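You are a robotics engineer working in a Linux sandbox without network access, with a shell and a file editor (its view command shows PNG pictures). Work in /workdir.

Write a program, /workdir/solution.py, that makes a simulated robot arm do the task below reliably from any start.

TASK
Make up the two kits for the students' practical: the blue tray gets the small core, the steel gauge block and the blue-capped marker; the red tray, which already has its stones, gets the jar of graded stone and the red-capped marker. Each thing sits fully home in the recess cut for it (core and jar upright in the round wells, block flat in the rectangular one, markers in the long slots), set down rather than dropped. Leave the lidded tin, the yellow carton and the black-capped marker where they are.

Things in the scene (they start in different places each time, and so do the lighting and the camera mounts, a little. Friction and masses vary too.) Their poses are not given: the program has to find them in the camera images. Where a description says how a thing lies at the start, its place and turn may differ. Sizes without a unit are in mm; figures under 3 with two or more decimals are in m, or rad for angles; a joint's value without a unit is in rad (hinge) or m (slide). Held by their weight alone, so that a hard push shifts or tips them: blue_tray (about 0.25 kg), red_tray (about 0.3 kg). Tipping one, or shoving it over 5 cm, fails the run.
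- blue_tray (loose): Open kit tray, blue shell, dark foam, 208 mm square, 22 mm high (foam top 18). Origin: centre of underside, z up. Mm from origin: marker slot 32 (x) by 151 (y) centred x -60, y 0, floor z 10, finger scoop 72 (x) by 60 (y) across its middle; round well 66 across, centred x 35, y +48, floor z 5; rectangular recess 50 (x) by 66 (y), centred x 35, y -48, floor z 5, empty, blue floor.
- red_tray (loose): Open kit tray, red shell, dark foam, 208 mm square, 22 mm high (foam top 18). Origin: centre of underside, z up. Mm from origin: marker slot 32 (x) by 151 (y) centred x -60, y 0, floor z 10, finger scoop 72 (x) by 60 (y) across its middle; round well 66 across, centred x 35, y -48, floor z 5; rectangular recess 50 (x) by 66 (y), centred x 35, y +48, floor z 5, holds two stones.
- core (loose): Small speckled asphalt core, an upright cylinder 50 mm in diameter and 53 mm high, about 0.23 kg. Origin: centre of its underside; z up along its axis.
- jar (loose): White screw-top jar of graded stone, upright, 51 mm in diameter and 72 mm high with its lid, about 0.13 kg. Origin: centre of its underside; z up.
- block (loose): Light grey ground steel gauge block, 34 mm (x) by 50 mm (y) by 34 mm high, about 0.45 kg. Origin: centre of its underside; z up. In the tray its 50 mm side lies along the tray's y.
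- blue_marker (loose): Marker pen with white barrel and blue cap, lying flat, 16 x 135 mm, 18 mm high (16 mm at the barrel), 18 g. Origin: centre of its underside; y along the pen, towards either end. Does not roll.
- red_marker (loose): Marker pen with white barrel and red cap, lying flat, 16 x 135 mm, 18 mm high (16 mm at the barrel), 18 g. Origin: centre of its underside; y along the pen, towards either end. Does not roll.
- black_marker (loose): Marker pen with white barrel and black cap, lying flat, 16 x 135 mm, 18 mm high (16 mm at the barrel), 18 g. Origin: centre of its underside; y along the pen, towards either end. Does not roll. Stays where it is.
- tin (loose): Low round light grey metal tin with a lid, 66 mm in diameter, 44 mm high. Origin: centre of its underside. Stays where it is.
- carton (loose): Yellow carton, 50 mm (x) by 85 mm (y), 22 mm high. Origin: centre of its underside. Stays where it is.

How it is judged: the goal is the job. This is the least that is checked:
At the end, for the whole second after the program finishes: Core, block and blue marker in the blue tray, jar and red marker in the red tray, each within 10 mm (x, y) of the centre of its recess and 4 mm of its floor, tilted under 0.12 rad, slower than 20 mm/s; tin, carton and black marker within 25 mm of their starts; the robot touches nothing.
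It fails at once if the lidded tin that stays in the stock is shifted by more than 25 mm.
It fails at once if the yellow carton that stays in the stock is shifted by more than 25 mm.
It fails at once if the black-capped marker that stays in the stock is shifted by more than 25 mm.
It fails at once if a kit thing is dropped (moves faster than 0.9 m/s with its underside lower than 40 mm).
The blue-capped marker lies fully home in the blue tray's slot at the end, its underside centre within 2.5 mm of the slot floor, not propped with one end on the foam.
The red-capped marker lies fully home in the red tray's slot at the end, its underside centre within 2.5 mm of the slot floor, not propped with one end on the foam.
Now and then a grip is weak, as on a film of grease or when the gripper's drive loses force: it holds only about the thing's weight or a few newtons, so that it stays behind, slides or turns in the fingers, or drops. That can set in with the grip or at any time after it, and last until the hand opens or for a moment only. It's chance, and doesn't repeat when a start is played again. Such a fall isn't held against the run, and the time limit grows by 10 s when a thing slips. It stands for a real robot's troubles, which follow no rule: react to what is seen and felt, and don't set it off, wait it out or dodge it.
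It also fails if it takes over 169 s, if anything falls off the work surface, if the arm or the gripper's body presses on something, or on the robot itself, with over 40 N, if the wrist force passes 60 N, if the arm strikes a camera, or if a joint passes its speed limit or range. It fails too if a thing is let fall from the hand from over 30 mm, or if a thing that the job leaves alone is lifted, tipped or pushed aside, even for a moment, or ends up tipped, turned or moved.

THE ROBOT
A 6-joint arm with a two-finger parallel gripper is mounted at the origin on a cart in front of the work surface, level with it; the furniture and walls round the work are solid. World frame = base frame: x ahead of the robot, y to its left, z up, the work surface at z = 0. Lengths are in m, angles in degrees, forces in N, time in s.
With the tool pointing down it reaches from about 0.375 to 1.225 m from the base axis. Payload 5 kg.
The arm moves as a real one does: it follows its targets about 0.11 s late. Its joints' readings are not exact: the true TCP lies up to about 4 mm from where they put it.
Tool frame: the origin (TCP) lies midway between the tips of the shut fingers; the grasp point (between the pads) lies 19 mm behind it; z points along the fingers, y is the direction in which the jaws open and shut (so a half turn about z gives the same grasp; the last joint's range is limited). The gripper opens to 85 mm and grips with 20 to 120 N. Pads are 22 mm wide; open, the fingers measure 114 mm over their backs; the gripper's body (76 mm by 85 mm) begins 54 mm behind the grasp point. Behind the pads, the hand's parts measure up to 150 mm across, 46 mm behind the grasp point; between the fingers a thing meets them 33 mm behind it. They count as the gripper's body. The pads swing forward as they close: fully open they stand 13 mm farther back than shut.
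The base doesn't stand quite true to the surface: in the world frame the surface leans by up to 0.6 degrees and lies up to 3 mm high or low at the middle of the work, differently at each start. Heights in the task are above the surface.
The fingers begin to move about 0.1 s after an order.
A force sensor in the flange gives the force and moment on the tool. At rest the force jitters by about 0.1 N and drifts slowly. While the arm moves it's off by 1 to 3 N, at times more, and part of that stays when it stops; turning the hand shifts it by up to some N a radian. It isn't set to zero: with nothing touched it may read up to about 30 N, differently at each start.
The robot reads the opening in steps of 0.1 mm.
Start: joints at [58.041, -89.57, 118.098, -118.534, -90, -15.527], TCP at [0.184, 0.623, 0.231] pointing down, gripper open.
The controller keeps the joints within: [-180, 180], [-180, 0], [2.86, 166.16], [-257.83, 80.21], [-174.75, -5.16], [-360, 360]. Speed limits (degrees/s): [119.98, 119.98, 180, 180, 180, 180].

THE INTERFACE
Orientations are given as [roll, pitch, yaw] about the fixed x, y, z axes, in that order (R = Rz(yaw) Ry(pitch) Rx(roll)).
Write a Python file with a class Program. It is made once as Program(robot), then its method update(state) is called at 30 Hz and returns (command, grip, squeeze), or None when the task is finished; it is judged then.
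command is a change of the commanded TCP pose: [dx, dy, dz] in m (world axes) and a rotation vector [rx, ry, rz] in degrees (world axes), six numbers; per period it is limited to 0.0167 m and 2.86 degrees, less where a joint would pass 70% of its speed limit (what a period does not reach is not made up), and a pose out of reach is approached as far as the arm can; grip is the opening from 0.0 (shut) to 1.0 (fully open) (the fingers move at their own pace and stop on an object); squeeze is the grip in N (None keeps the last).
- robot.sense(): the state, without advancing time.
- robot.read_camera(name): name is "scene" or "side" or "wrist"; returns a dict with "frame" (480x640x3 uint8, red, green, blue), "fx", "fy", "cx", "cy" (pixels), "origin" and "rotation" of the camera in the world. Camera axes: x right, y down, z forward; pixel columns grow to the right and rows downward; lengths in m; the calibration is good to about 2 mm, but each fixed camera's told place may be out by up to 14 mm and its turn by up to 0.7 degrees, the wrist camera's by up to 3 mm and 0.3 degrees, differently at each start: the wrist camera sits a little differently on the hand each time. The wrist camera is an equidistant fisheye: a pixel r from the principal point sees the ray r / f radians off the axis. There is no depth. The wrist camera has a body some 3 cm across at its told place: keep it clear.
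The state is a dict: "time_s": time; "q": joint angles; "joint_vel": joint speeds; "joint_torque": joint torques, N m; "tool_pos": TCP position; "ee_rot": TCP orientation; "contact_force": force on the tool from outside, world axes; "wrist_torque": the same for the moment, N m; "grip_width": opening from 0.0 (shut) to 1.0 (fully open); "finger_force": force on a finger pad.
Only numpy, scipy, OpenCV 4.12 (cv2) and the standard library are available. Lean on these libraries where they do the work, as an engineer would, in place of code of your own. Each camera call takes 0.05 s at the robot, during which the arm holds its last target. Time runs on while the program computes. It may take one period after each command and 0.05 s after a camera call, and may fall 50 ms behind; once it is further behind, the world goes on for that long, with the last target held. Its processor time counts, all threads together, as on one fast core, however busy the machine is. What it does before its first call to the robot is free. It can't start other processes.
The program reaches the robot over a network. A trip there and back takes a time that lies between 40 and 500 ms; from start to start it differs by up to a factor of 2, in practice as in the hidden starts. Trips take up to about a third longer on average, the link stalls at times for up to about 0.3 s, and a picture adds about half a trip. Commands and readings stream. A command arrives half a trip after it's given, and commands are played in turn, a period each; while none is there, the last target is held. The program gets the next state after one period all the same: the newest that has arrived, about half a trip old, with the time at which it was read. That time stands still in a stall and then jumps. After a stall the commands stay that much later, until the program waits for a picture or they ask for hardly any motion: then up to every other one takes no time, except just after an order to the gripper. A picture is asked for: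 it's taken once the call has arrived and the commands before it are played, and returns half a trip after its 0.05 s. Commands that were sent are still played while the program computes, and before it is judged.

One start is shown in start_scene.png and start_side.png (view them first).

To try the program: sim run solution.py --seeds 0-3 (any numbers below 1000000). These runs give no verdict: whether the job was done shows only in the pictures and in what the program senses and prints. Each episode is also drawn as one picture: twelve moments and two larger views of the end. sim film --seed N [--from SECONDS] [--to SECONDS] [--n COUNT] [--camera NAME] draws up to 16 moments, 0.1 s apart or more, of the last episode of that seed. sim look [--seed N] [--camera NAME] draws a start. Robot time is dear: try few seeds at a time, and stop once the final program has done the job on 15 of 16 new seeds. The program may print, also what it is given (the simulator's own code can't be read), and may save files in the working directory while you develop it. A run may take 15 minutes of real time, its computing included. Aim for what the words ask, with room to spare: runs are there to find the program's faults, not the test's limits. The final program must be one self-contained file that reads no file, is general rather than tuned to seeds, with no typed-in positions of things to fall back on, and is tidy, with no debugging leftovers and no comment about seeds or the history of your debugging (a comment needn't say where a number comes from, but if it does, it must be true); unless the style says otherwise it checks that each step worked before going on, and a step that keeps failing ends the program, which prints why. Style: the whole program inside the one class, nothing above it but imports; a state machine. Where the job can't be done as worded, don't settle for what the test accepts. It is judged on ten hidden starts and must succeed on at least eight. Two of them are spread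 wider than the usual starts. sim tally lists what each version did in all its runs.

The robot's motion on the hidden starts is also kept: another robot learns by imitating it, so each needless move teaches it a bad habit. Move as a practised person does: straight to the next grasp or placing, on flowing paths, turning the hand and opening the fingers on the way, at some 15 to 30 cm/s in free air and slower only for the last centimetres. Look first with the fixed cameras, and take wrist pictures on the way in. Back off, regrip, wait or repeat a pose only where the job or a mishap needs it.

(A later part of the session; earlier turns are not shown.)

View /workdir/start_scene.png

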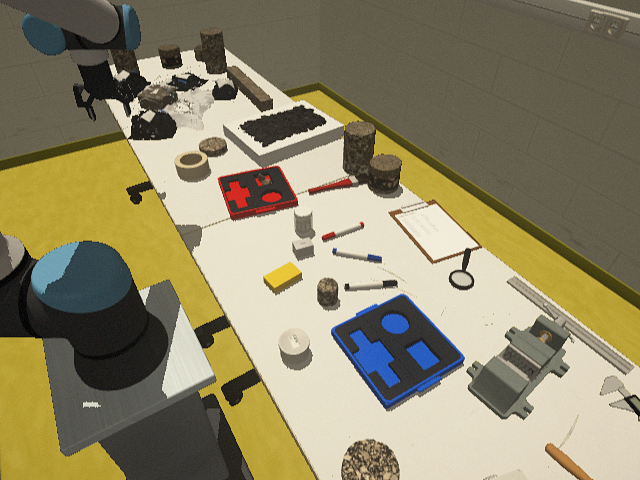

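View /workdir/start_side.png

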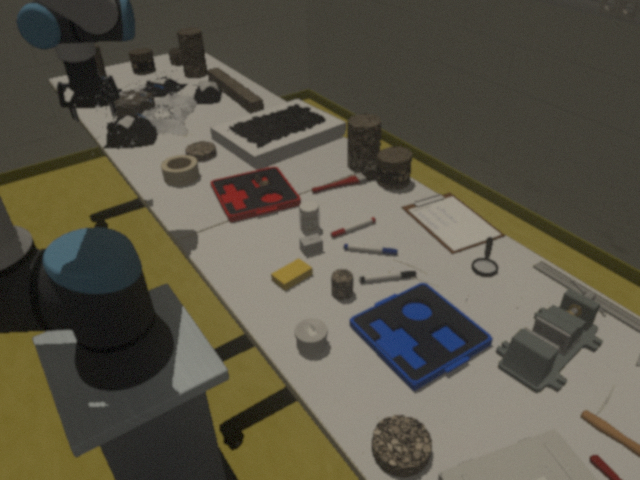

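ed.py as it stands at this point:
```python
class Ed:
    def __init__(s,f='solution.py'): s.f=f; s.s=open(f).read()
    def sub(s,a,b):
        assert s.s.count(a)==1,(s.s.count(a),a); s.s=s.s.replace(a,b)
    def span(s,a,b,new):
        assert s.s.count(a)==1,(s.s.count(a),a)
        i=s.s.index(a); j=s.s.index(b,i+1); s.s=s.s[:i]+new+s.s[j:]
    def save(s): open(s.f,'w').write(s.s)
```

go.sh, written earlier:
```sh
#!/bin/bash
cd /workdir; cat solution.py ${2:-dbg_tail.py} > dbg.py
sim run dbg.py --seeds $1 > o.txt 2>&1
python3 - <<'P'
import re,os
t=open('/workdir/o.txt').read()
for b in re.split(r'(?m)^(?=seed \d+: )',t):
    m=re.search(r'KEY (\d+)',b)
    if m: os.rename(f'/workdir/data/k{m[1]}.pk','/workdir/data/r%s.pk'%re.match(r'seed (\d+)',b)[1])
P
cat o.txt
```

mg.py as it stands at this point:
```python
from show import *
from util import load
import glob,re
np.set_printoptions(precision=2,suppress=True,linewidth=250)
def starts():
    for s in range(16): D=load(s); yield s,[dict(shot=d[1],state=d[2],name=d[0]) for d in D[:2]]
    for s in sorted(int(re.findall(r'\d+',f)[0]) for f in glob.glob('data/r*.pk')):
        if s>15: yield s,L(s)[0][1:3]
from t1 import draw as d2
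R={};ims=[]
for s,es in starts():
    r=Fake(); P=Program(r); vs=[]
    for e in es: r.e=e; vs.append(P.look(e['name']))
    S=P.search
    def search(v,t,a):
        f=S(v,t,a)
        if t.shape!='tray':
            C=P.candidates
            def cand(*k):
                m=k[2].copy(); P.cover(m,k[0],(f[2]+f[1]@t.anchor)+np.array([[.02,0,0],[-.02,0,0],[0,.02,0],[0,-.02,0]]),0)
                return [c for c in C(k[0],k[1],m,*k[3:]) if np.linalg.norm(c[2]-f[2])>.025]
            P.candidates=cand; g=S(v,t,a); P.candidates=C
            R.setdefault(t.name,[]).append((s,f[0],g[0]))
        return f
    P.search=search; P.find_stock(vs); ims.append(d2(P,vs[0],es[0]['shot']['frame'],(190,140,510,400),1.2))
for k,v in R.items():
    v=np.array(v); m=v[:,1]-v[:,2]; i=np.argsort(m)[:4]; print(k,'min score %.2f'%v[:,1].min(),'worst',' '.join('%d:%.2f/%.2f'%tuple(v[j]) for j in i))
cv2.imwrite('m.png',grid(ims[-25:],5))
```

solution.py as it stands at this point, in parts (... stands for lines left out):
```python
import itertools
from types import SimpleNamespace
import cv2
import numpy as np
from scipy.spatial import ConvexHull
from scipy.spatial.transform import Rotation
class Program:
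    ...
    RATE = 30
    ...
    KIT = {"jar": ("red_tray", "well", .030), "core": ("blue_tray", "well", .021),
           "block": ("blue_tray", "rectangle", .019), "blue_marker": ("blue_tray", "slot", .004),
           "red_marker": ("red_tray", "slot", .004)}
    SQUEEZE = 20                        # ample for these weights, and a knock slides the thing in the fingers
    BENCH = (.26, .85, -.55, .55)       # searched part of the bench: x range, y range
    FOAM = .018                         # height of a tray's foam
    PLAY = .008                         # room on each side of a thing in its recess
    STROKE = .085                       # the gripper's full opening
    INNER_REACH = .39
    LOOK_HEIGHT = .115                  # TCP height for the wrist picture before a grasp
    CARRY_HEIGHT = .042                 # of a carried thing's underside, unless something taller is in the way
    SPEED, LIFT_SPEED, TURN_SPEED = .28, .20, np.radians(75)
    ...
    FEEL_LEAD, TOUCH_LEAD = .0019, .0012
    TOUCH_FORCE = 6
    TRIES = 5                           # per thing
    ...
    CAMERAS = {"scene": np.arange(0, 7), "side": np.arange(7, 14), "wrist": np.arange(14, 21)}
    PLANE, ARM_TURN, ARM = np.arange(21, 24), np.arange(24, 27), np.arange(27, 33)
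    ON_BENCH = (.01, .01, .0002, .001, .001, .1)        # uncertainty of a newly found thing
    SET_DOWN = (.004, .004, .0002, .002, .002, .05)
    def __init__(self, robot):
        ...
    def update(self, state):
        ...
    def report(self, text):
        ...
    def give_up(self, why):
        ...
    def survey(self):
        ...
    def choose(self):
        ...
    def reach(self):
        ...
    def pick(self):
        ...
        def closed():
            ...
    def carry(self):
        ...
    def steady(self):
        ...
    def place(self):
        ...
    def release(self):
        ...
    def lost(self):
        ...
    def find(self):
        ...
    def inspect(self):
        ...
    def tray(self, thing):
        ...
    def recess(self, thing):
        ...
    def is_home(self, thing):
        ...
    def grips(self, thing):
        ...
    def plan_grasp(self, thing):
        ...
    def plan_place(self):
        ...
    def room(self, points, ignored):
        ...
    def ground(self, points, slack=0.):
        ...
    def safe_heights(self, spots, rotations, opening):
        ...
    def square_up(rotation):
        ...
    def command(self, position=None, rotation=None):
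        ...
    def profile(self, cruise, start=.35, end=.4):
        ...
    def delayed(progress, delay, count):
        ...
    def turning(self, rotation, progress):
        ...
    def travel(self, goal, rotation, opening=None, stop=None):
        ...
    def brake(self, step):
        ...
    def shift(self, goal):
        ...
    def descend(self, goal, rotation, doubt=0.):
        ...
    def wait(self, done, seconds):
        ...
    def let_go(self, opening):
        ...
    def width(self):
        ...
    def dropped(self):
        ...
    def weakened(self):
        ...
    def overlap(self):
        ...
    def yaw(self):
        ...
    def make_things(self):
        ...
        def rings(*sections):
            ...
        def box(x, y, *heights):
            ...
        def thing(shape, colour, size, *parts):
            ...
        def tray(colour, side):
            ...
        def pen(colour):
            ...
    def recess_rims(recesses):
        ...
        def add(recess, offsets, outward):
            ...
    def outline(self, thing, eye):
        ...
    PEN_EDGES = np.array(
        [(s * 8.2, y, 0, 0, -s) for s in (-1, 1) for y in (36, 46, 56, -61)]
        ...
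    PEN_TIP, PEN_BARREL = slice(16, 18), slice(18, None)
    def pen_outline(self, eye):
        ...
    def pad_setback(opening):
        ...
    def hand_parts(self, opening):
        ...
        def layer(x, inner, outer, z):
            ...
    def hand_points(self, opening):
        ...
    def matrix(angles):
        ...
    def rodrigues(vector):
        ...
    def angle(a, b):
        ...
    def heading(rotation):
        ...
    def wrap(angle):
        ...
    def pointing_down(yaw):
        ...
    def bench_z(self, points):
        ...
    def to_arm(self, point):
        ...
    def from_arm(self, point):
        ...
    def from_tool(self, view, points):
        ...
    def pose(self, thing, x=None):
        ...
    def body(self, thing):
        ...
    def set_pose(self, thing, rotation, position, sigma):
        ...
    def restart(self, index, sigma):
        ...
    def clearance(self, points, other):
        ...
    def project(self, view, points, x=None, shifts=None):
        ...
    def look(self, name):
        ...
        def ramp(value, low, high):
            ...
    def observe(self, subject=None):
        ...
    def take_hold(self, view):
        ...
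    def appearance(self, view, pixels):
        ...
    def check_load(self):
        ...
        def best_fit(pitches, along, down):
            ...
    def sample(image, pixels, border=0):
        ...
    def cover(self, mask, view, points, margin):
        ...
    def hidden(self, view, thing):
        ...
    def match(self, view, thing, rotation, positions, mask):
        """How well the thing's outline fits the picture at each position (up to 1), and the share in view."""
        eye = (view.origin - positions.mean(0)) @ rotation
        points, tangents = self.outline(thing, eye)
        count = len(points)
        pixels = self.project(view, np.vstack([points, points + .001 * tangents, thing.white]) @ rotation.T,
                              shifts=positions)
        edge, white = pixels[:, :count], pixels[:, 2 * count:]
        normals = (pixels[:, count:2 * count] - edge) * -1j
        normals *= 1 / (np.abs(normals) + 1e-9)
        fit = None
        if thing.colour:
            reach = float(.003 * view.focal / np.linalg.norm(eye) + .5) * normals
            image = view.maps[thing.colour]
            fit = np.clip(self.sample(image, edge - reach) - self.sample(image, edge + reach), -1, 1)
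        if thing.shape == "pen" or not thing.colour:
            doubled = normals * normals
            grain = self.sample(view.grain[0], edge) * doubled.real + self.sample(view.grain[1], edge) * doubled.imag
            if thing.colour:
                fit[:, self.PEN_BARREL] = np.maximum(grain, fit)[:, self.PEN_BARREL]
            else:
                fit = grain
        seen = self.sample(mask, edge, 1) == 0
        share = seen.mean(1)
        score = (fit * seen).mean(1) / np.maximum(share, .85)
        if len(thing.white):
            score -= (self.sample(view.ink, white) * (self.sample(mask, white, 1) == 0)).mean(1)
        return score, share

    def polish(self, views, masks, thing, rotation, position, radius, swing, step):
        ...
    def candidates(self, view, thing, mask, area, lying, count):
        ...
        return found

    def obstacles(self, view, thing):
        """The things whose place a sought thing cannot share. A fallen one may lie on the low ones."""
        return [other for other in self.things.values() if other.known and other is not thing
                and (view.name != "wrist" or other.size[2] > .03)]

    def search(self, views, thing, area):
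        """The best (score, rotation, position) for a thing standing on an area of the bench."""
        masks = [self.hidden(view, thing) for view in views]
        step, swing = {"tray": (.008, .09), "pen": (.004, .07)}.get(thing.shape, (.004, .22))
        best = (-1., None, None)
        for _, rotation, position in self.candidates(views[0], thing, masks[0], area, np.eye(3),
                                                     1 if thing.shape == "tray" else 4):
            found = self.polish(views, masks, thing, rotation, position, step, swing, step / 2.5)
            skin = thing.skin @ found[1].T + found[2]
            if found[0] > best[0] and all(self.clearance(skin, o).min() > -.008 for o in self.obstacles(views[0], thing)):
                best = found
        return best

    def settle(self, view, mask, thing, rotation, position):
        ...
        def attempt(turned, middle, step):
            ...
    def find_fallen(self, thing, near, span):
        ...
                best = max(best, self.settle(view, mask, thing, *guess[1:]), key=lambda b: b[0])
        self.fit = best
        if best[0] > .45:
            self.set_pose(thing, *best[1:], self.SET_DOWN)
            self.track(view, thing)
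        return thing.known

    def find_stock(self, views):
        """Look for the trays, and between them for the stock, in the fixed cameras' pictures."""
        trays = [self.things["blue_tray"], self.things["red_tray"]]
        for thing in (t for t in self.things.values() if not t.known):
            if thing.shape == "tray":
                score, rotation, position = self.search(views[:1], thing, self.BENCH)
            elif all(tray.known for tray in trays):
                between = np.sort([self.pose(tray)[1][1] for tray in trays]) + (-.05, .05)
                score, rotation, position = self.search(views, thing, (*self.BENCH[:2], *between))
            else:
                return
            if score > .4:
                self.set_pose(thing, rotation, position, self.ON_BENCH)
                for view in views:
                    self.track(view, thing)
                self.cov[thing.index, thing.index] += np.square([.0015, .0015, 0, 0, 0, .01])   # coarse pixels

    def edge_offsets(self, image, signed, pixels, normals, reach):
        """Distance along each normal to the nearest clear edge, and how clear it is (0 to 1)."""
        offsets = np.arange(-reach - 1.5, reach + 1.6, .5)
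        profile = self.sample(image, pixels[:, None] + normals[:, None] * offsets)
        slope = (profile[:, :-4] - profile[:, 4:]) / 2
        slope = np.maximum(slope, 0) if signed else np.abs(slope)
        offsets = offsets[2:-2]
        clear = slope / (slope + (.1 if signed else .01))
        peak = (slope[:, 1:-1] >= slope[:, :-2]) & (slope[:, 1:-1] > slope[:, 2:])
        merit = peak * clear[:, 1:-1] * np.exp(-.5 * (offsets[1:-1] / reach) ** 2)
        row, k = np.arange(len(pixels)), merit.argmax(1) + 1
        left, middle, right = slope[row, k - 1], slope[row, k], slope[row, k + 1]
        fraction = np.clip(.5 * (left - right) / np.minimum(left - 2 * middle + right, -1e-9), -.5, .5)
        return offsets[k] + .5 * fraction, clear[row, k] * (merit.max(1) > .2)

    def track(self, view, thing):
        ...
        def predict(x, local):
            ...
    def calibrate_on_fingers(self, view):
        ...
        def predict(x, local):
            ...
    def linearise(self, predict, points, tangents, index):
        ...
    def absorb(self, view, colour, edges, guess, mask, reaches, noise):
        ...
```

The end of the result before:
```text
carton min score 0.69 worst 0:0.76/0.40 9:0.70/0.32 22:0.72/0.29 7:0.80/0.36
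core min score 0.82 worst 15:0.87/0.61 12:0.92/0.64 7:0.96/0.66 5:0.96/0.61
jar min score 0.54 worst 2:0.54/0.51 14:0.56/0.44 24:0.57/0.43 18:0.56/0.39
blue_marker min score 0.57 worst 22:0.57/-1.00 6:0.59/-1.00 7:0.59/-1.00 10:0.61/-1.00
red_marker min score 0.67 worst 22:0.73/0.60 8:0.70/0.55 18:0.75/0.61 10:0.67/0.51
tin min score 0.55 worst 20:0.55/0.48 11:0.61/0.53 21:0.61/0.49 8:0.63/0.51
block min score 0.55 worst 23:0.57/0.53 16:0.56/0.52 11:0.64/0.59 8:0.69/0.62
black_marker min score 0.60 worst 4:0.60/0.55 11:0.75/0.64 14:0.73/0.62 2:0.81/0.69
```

```bash
cd /workdir; sed -i 's/R.setdefault(t.name,\[\]).append((s,f\[0\],g\[0\]))/R.setdefault(t.name,[]).append((s,f[0],g[0])); (f[0]-g[0]<.14) and print(s,t.name,"%.2f %.2f"%(f[0],g[0]),f[2][:2],g[2][:2])/' mg.py; export OMP_NUM_THREADS=1 OPENBLAS_NUM_THREADS=1; python3 mg.py | head -40
```

View /workdir/m.png

```text
2 jar 0.54 0.51 [ 0.45 -0.  ] [0.37 0.05]
2 block 0.65 0.52 [ 0.63 -0.04] [ 0.76 -0.24]
2 black_marker 0.81 0.69 [ 0.63 -0.13] [0.69 0.05]
4 black_marker 0.60 0.55 [0.71 0.2 ] [ 0.67 -0.02]
7 block 0.68 0.57 [0.52 0.09] [0.5  0.06]
8 tin 0.63 0.51 [0.69 0.16] [ 0.76 -0.27]
8 block 0.69 0.62 [ 0.57 -0.01] [ 0.55 -0.04]
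10 tin 0.64 0.52 [0.42 0.16] [ 0.75 -0.25]
11 tin 0.61 0.53 [0.41 0.01] [ 0.52 -0.16]
11 block 0.64 0.59 [ 0.54 -0.14] [ 0.75 -0.25]
11 black_marker 0.75 0.64 [0.62 0.02] [ 0.62 -0.12]
14 jar 0.56 0.44 [0.62 0.11] [ 0.73 -0.26]
14 black_marker 0.73 0.62 [0.73 0.  ] [0.86 0.07]
15 block 0.55 0.47 [0.63 0.04] [ 0.76 -0.26]
16 block 0.56 0.52 [ 0.66 -0.01] [ 0.77 -0.24]
20 tin 0.55 0.48 [ 0.68 -0.19] [ 0.75 -0.27]
20 block 0.57 0.49 [0.48 0.04] [ 0.77 -0.25]
21 tin 0.61 0.49 [0.57 0.11] [0.42 0.04]
22 red_marker 0.73 0.60 [0.68 0.04] [0.6  0.29]
23 block 0.57 0.53 [ 0.42 -0.08] [ 0.76 -0.25]
23 black_marker 0.81 0.68 [ 0.65 -0.08] [0.65 0.07]
24 tin 0.69 0.56 [0.4  0.08] [ 0.73 -0.26]
24 block 0.66 0.52 [0.54 0.08] [ 0.76 -0.25]
carton min score 0.69 worst 0:0.76/0.40 9:0.70/0.32 22:0.72/0.29 7:0.80/0.36
core min score 0.82 worst 15:0.87/0.61 12:0.92/0.64 7:0.96/0.66 5:0.96/0.61
jar min score 0.54 worst 2:0.54/0.51 14:0.56/0.44 24:0.57/0.43 18:0.56/0.39
blue_marker min score 0.57 worst 22:0.57/-1.00 6:0.59/-1.00 7:0.59/-1.00 10:0.61/-1.00
red_marker min score 0.67 worst 22:0.73/0.60 8:0.70/0.55 18:0.75/0.61 10:0.67/0.51
tin min score 0.55 worst 20:0.55/0.48 11:0.61/0.53 21:0.61/0.49 8:0.63/0.51
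block min score 0.55 worst 23:0.57/0.53 16:0.56/0.52 11:0.64/0.59 8:0.69/0.62
black_marker min score 0.60 worst 4:0.60/0.55 11:0.75/0.64 14:0.73/0.62 2:0.81/0.69
```

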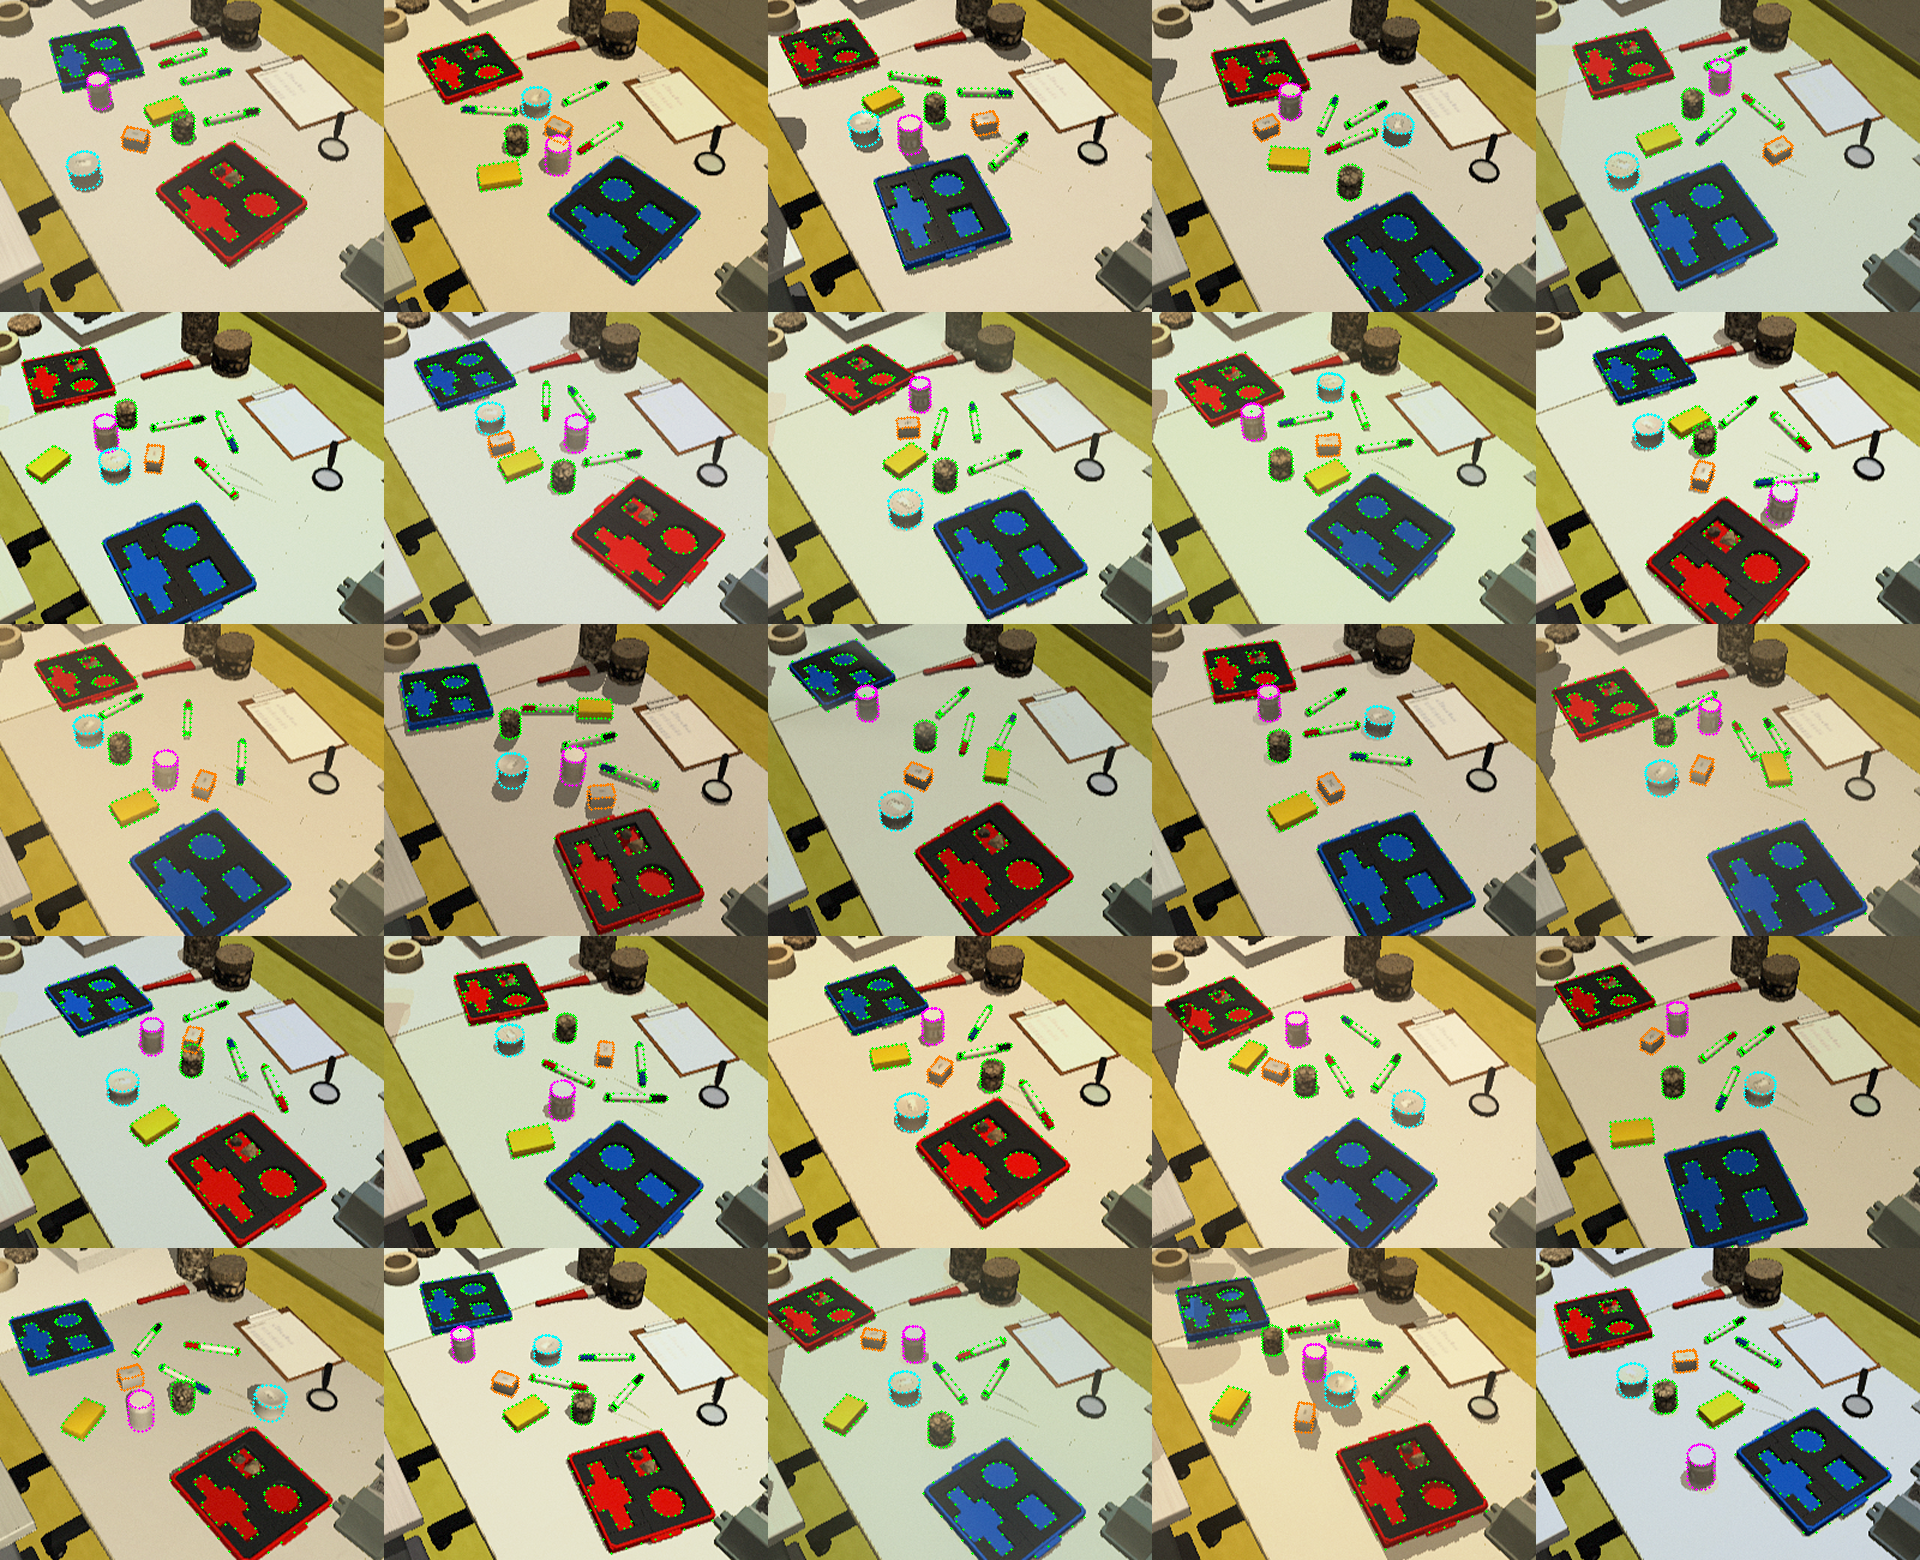

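```bash
cd /workdir; python3 - <<'E'
from ed import Ed
e=Ed()
e.sub('''            else:
                fit = grain
''','''            else:               # on the bare bench a pale thing has no dark or coloured rim
                fit = grain if view.name == "wrist" else grain - .5 * self.sample(view.ink, edge)
''')
e.span("    def find_stock(","    def edge_offsets",'''    def find_stock(self, views):
        """Look for the trays, and between them for the stock, in the fixed cameras' pictures."""
        def accept(thing, score, rotation, position):
            if score > .4:
                self.set_pose(thing, rotation, position, self.ON_BENCH)
                for view in views:
                    self.track(view, thing)
                self.cov[thing.index, thing.index] += np.square([.0015, .0015, 0, 0, 0, .01])   # coarse pixels

        trays = [self.things["blue_tray"], self.things["red_tray"]]
        for tray in (t for t in trays if not t.known):
            accept(tray, *self.search(views[:1], tray, self.BENCH))
        if not all(tray.known for tray in trays):
            return
        area = (*self.BENCH[:2], *np.sort([self.pose(tray)[1][1] for tray in trays]) + (-.05, .05))
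        # Plain things first, so that they mask the others; of two that look alike the better fit chooses first.
        for names in (["carton"], ["core"], ["jar", "tin"], ["blue_marker"], ["red_marker"], ["block"], ["black_marker"]):
            fits = [(self.things[name], self.search(views, self.things[name], area)) for name in names]
            for thing, fit in sorted(fits, key=lambda pair: -pair[1][0]):
                if fit[0] > 0 and not self.is_free(views[0], thing, *fit[1:]):
                    fit = self.search(views, thing, area)
                accept(thing, *fit)

''')
e.sub('''            skin = thing.skin @ found[1].T + found[2]
            if found[0] > best[0] and all(self.clearance(skin, o).min() > -.008 for o in self.obstacles(views[0], thing)):
''','''            if found[0] > best[0] and self.is_free(views[0], thing, *found[1:]):
''')
e.sub('''    def search(self''','''    def is_free(self, view, thing, rotation, position):
        points = np.vstack([thing.skin, thing.middle]) @ rotation.T + position
        return all(self.clearance(points, other).min() > -.008 for other in self.obstacles(view, thing))

    def search(self''')
e.save()
E
export OMP_NUM_THREADS=1 OPENBLAS_NUM_THREADS=1; python3 mg.py | tail -8
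cat > drop_tail.py <<'E'

Dbg=Program
class Program(Dbg):
    done=None
    def update(s,state):
        r=Dbg.update(s,state)
        if s.done is None: s.done={}; s.rng=np.random.default_rng(int(abs(s.shots[1]['shot']['origin'][0])*1e6)+1)
        if r is not None and s.phase=='carry' and s.thing.name not in s.done:
            s.done[s.thing.name]=dict(d=s.rng.uniform(.03,.2),n=0) if s.rng.random()<.6 else None
        d=s.thing and s.done.get(s.thing.name)
        if r is not None and d and d['n']<3:
            if d['n'] or s.phase=='carry' and np.linalg.norm((s.position-s.plan_place()[0])[:2])<d['d']:
                if not d['n']: s.report('  FORCED DROP %s z %.0f'%(s.thing.name,s.position[2]*1e3)); d['w']=s.load.width
                d['n']+=1; return r[0],(d['w']+.006)/.085,r[2]
        return r
E
cat dbg_tail.py drop_tail.py > both.py; ./go.sh 25-28 both.py | grep -v -E " see |early|load"
```

```text
carton min score 0.69 worst 0:0.76/0.40 9:0.70/0.32 22:0.72/0.29 7:0.80/0.36
core min score 0.82 worst 15:0.87/0.61 12:0.92/0.64 7:0.96/0.66 5:0.95/0.61
jar min score 0.54 worst 2:0.54/0.50 14:0.56/0.40 23:0.57/0.39 18:0.56/0.34
tin min score 0.55 worst 20:0.55/0.54 21:0.61/0.59 20:0.55/0.45 11:0.61/0.50
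blue_marker min score 0.57 worst 22:0.57/-1.00 6:0.58/-1.00 7:0.59/-1.00 10:0.61/-1.00
red_marker min score 0.67 worst 22:0.73/0.60 8:0.70/0.56 18:0.75/0.61 10:0.67/0.50
block min score 0.56 worst 23:0.57/0.49 11:0.64/0.54 16:0.56/0.45 15:0.56/0.42
black_marker min score 0.60 worst 4:0.60/0.53 14:0.73/0.62 11:0.75/0.63 2:0.81/0.69
seed 25: ran (25.53 s, 1.32 s of it while the program computed)
  peaks (forces smoothed over 0.04 s; joint_speed as a share of its limit): {'wrist_N': 13.49, 'joint_speed': 0.7}
  printed:
      10.2 s  the jar is set down
      15.3 s    FORCED DROP core z 69
      15.6 s    WEAK 0.0
      15.8 s  the core slipped out of the fingers
      16.7 s    fallen 0.86 up [-0.98 -0.15 -0.16] at [551. 292.  51.] cpu 0.52
      16.7 s  the core is found
      24.1 s  stopping: the blue_tray is not where it was
        jar [ 0.1  0.3 -0. ] True
        core [  6.9 -55.1  45.6] False
        block [ -35.2 -133.5   -5.1] False
        blue_marker [ 202.2 -287.3  -10. ] False
        red_marker [284.9 250.2 -10. ] False
       wrist [ 1.7 -1.3  0.4 -0.   1.9  3.6  0.2] plane [-0.3 -3.5 -5.1 -3.6 -0.4 -6.7]
    KEY 75783
seed 26: ran (61.28 s, 1.92 s of it while the program computed)
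  peaks (forces smoothed over 0.04 s; joint_speed as a share of its limit): {'wrist_N': 34.85, 'joint_speed': 0.41}
  printed:
       6.3 s    FORCED DROP jar z 67
       6.5 s    WEAK 0.0
       6.8 s  the jar slipped out of the fingers
       7.7 s    fallen 0.83 up [-0.07  0.97  0.24] at [537. 240.  29.] cpu 0.79
       7.7 s  the jar is found
      14.2 s  the jar is set down
      18.6 s    FORCED DROP core z 75
      18.8 s    WEAK 0.0
      19.1 s  the core slipped out of the fingers
      19.9 s    fallen 0.99 up [0. 0. 1.] at [ 492. -157.    0.] cpu 0.18
      19.9 s  the core is found
      25.1 s  the core is set down
      28.7 s    WEAK 11.1
      28.9 s  the block slipped out of the fingers
      32.5 s    FORCED DROP block z 92
      32.7 s    WEAK 0.0
      33.0 s  the block slipped out of the fingers
      33.8 s    fallen 0.74 up [ 0. -0.  1.] at [ 550. -390.    5.] cpu 0.07
      33.8 s  the block is found
      38.5 s  the block is set down
      44.3 s    FORCED DROP blue_marker z 63
      44.5 s    WEAK 0.0
      44.7 s  the blue_marker slipped out of the fingers
      45.6 s    fallen 0.84 up [0. 0. 1.] at [ 508. -174.   18.] cpu 0.31
      45.6 s  the blue_marker is found
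      51.4 s  the blue_marker is set down
      58.7 s  the red_marker is set down
      59.8 s  both kits are made up
        jar [ 1.4  2.5 -0. ] True
        core [ 0.9 -0.8  0. ] True
        block [ 0.2  0.3 -0. ] True
        blue_marker [ 0.  0. -0.] True
        red_marker [ 0.2 -0.1 -0. ] True
       wrist [ 0.5 -2.5  0.3  2.1  1.   0.5 -0. ] plane [-1.3 -1.5 -2.1  4.9  0.5 -5.7]
    KEY 68904
seed 27: ran (129.8 s, 3.46 s of it while the program computed)
  peaks (forces smoothed over 0.04 s; joint_speed as a share of its limit): {'wrist_N': 29.19, 'joint_speed': 0.69}
  printed:
       6.8 s    FORCED DROP jar z 72
       7.0 s    WEAK 0.0
       7.3 s  the jar slipped out of the fingers
       8.2 s    fallen 0.73 up [ 0.85 -0.53  0.  ] at [417. 187.  25.] cpu 0.58
       8.2 s  the jar is found
      10.2 s  the jar is not where it was expected
      10.8 s    fallen 0.74 up [-0.81  0.59  0.  ] at [415.  60.  25.] cpu 0.78
      10.8 s  the jar is found
      29.2 s  the jar is set down
      30.7 s    fallen 0.93 up [-0. -0.  1.] at [448. 288.   5.] cpu 0.09
      30.7 s  the jar is home
      34.8 s    FORCED DROP core z 60
      35.0 s    WEAK 0.0
      35.3 s  the core slipped out of the fingers
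      36.2 s    fallen 0.93 up [-0.04 -1.    0.  ] at [541. -99.  24.] cpu 0.40
      36.2 s  the core is found
      54.4 s  the core is set down
      55.9 s    fallen 0.87 up [0. 0. 1.] at [ 580. -279.    5.] cpu 0.07
      55.9 s  the core is home
      59.8 s    FORCED DROP block z 91
      60.0 s    WEAK 0.0
      60.3 s  the block slipped out of the fingers
      61.1 s    fallen 0.88 up [-0.31  0.13  0.94] at [ 584. -382.   15.] cpu 0.28
      61.1 s  the block is found
      64.0 s    WEAK 11.9
      64.5 s  the block slipped out of the fingers
      82.4 s  the block is set down
      83.4 s    fallen 0.96 up [-0.  0.  1.] at [ 569. -365.    5.] cpu 0.05
      83.4 s  the block is home
     101.7 s  the blue_marker is set down
     102.8 s    fallen 0.77 up [0. 0. 1.] at [ 484. -314.   10.] cpu 0.12
     102.8 s  the blue_marker is home
     108.2 s    FORCED DROP red_marker z 101
     108.3 s    WEAK 0.0
     108.5 s  the red_marker slipped out of the fingers
     109.4 s    fallen 0.75 up [0. 0. 1.] at [358. 331.  18.] cpu 0.32
     109.4 s  the red_marker is found
     126.8 s  the red_marker is set down
     127.8 s    fallen 0.73 up [-0. -0.  1.] at [370. 349.  10.] cpu 0.10
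     127.8 s  the red_marker is home
     128.3 s  both kits are made up
        jar [-4.1 -0.3 -0.1] True
        core [-1.5 -6.7  0.1] True
        block [-3.9  0.5 -0. ] True
        blue_marker [ 1.7 -2.6 -0. ] True
        red_marker [ 4.2  0.2 -0.1] True
       wrist [-1.   0.1  0.1 -1.5 -3.7  1.4  0.9] plane [ 2.2  2.7  5.8  3.4  4.8 -9.3]
    KEY 89751
seed 28: ran (47.48 s, 1.43 s of it while the program computed)
  peaks (forces smoothed over 0.04 s; joint_speed as a share of its limit): {'wrist_N': 25.47, 'joint_speed': 0.29}
  printed:
       8.8 s  the jar is set down
      15.5 s  the core is set down
      20.2 s    FORCED DROP block z 61
      20.4 s    WEAK 0.0
      20.7 s  the block slipped out of the fingers
      21.5 s    fallen 0.83 up [0. 0. 1.] at [491. 155.   0.] cpu 0.35
      21.5 s  the block is found
      26.4 s  the block is set down
      34.2 s  the blue_marker is set down
      39.4 s    FORCED DROP red_marker z 99
      39.6 s    WEAK 0.0
      39.8 s  the red_marker slipped out of the fingers
      40.7 s    fallen 0.85 up [0. 0. 1.] at [ 390. -237.   18.] cpu 0.10
      40.7 s  the red_marker is found
      45.0 s  the red_marker is set down
      46.0 s  both kits are made up
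        jar [ 1.8  1.  -0.1] True
        core [ 0.  -0.5  0.1] True
        block [0.  0.  0.1] True
        blue_marker [ 0.   0.1 -0. ] True
        red_marker [-1.5 -0.5 -0. ] True
       wrist [ 1.7  1.2  0.1 -1.3 -2.5 -0.   0.1] plane [ 3.2  1.6  1.9  1.   4.7 -9.1]
    KEY 74061
seed 25 drawn, picture: /workdir/pics/film_49_25.png
seed 26 drawn, picture: /workdir/pics/film_49_26.png
seed 27 drawn, picture: /workdir/pics/film_49_27.png
seed 28 drawn, picture: /workdir/pics/film_49_28.png
4 run
```

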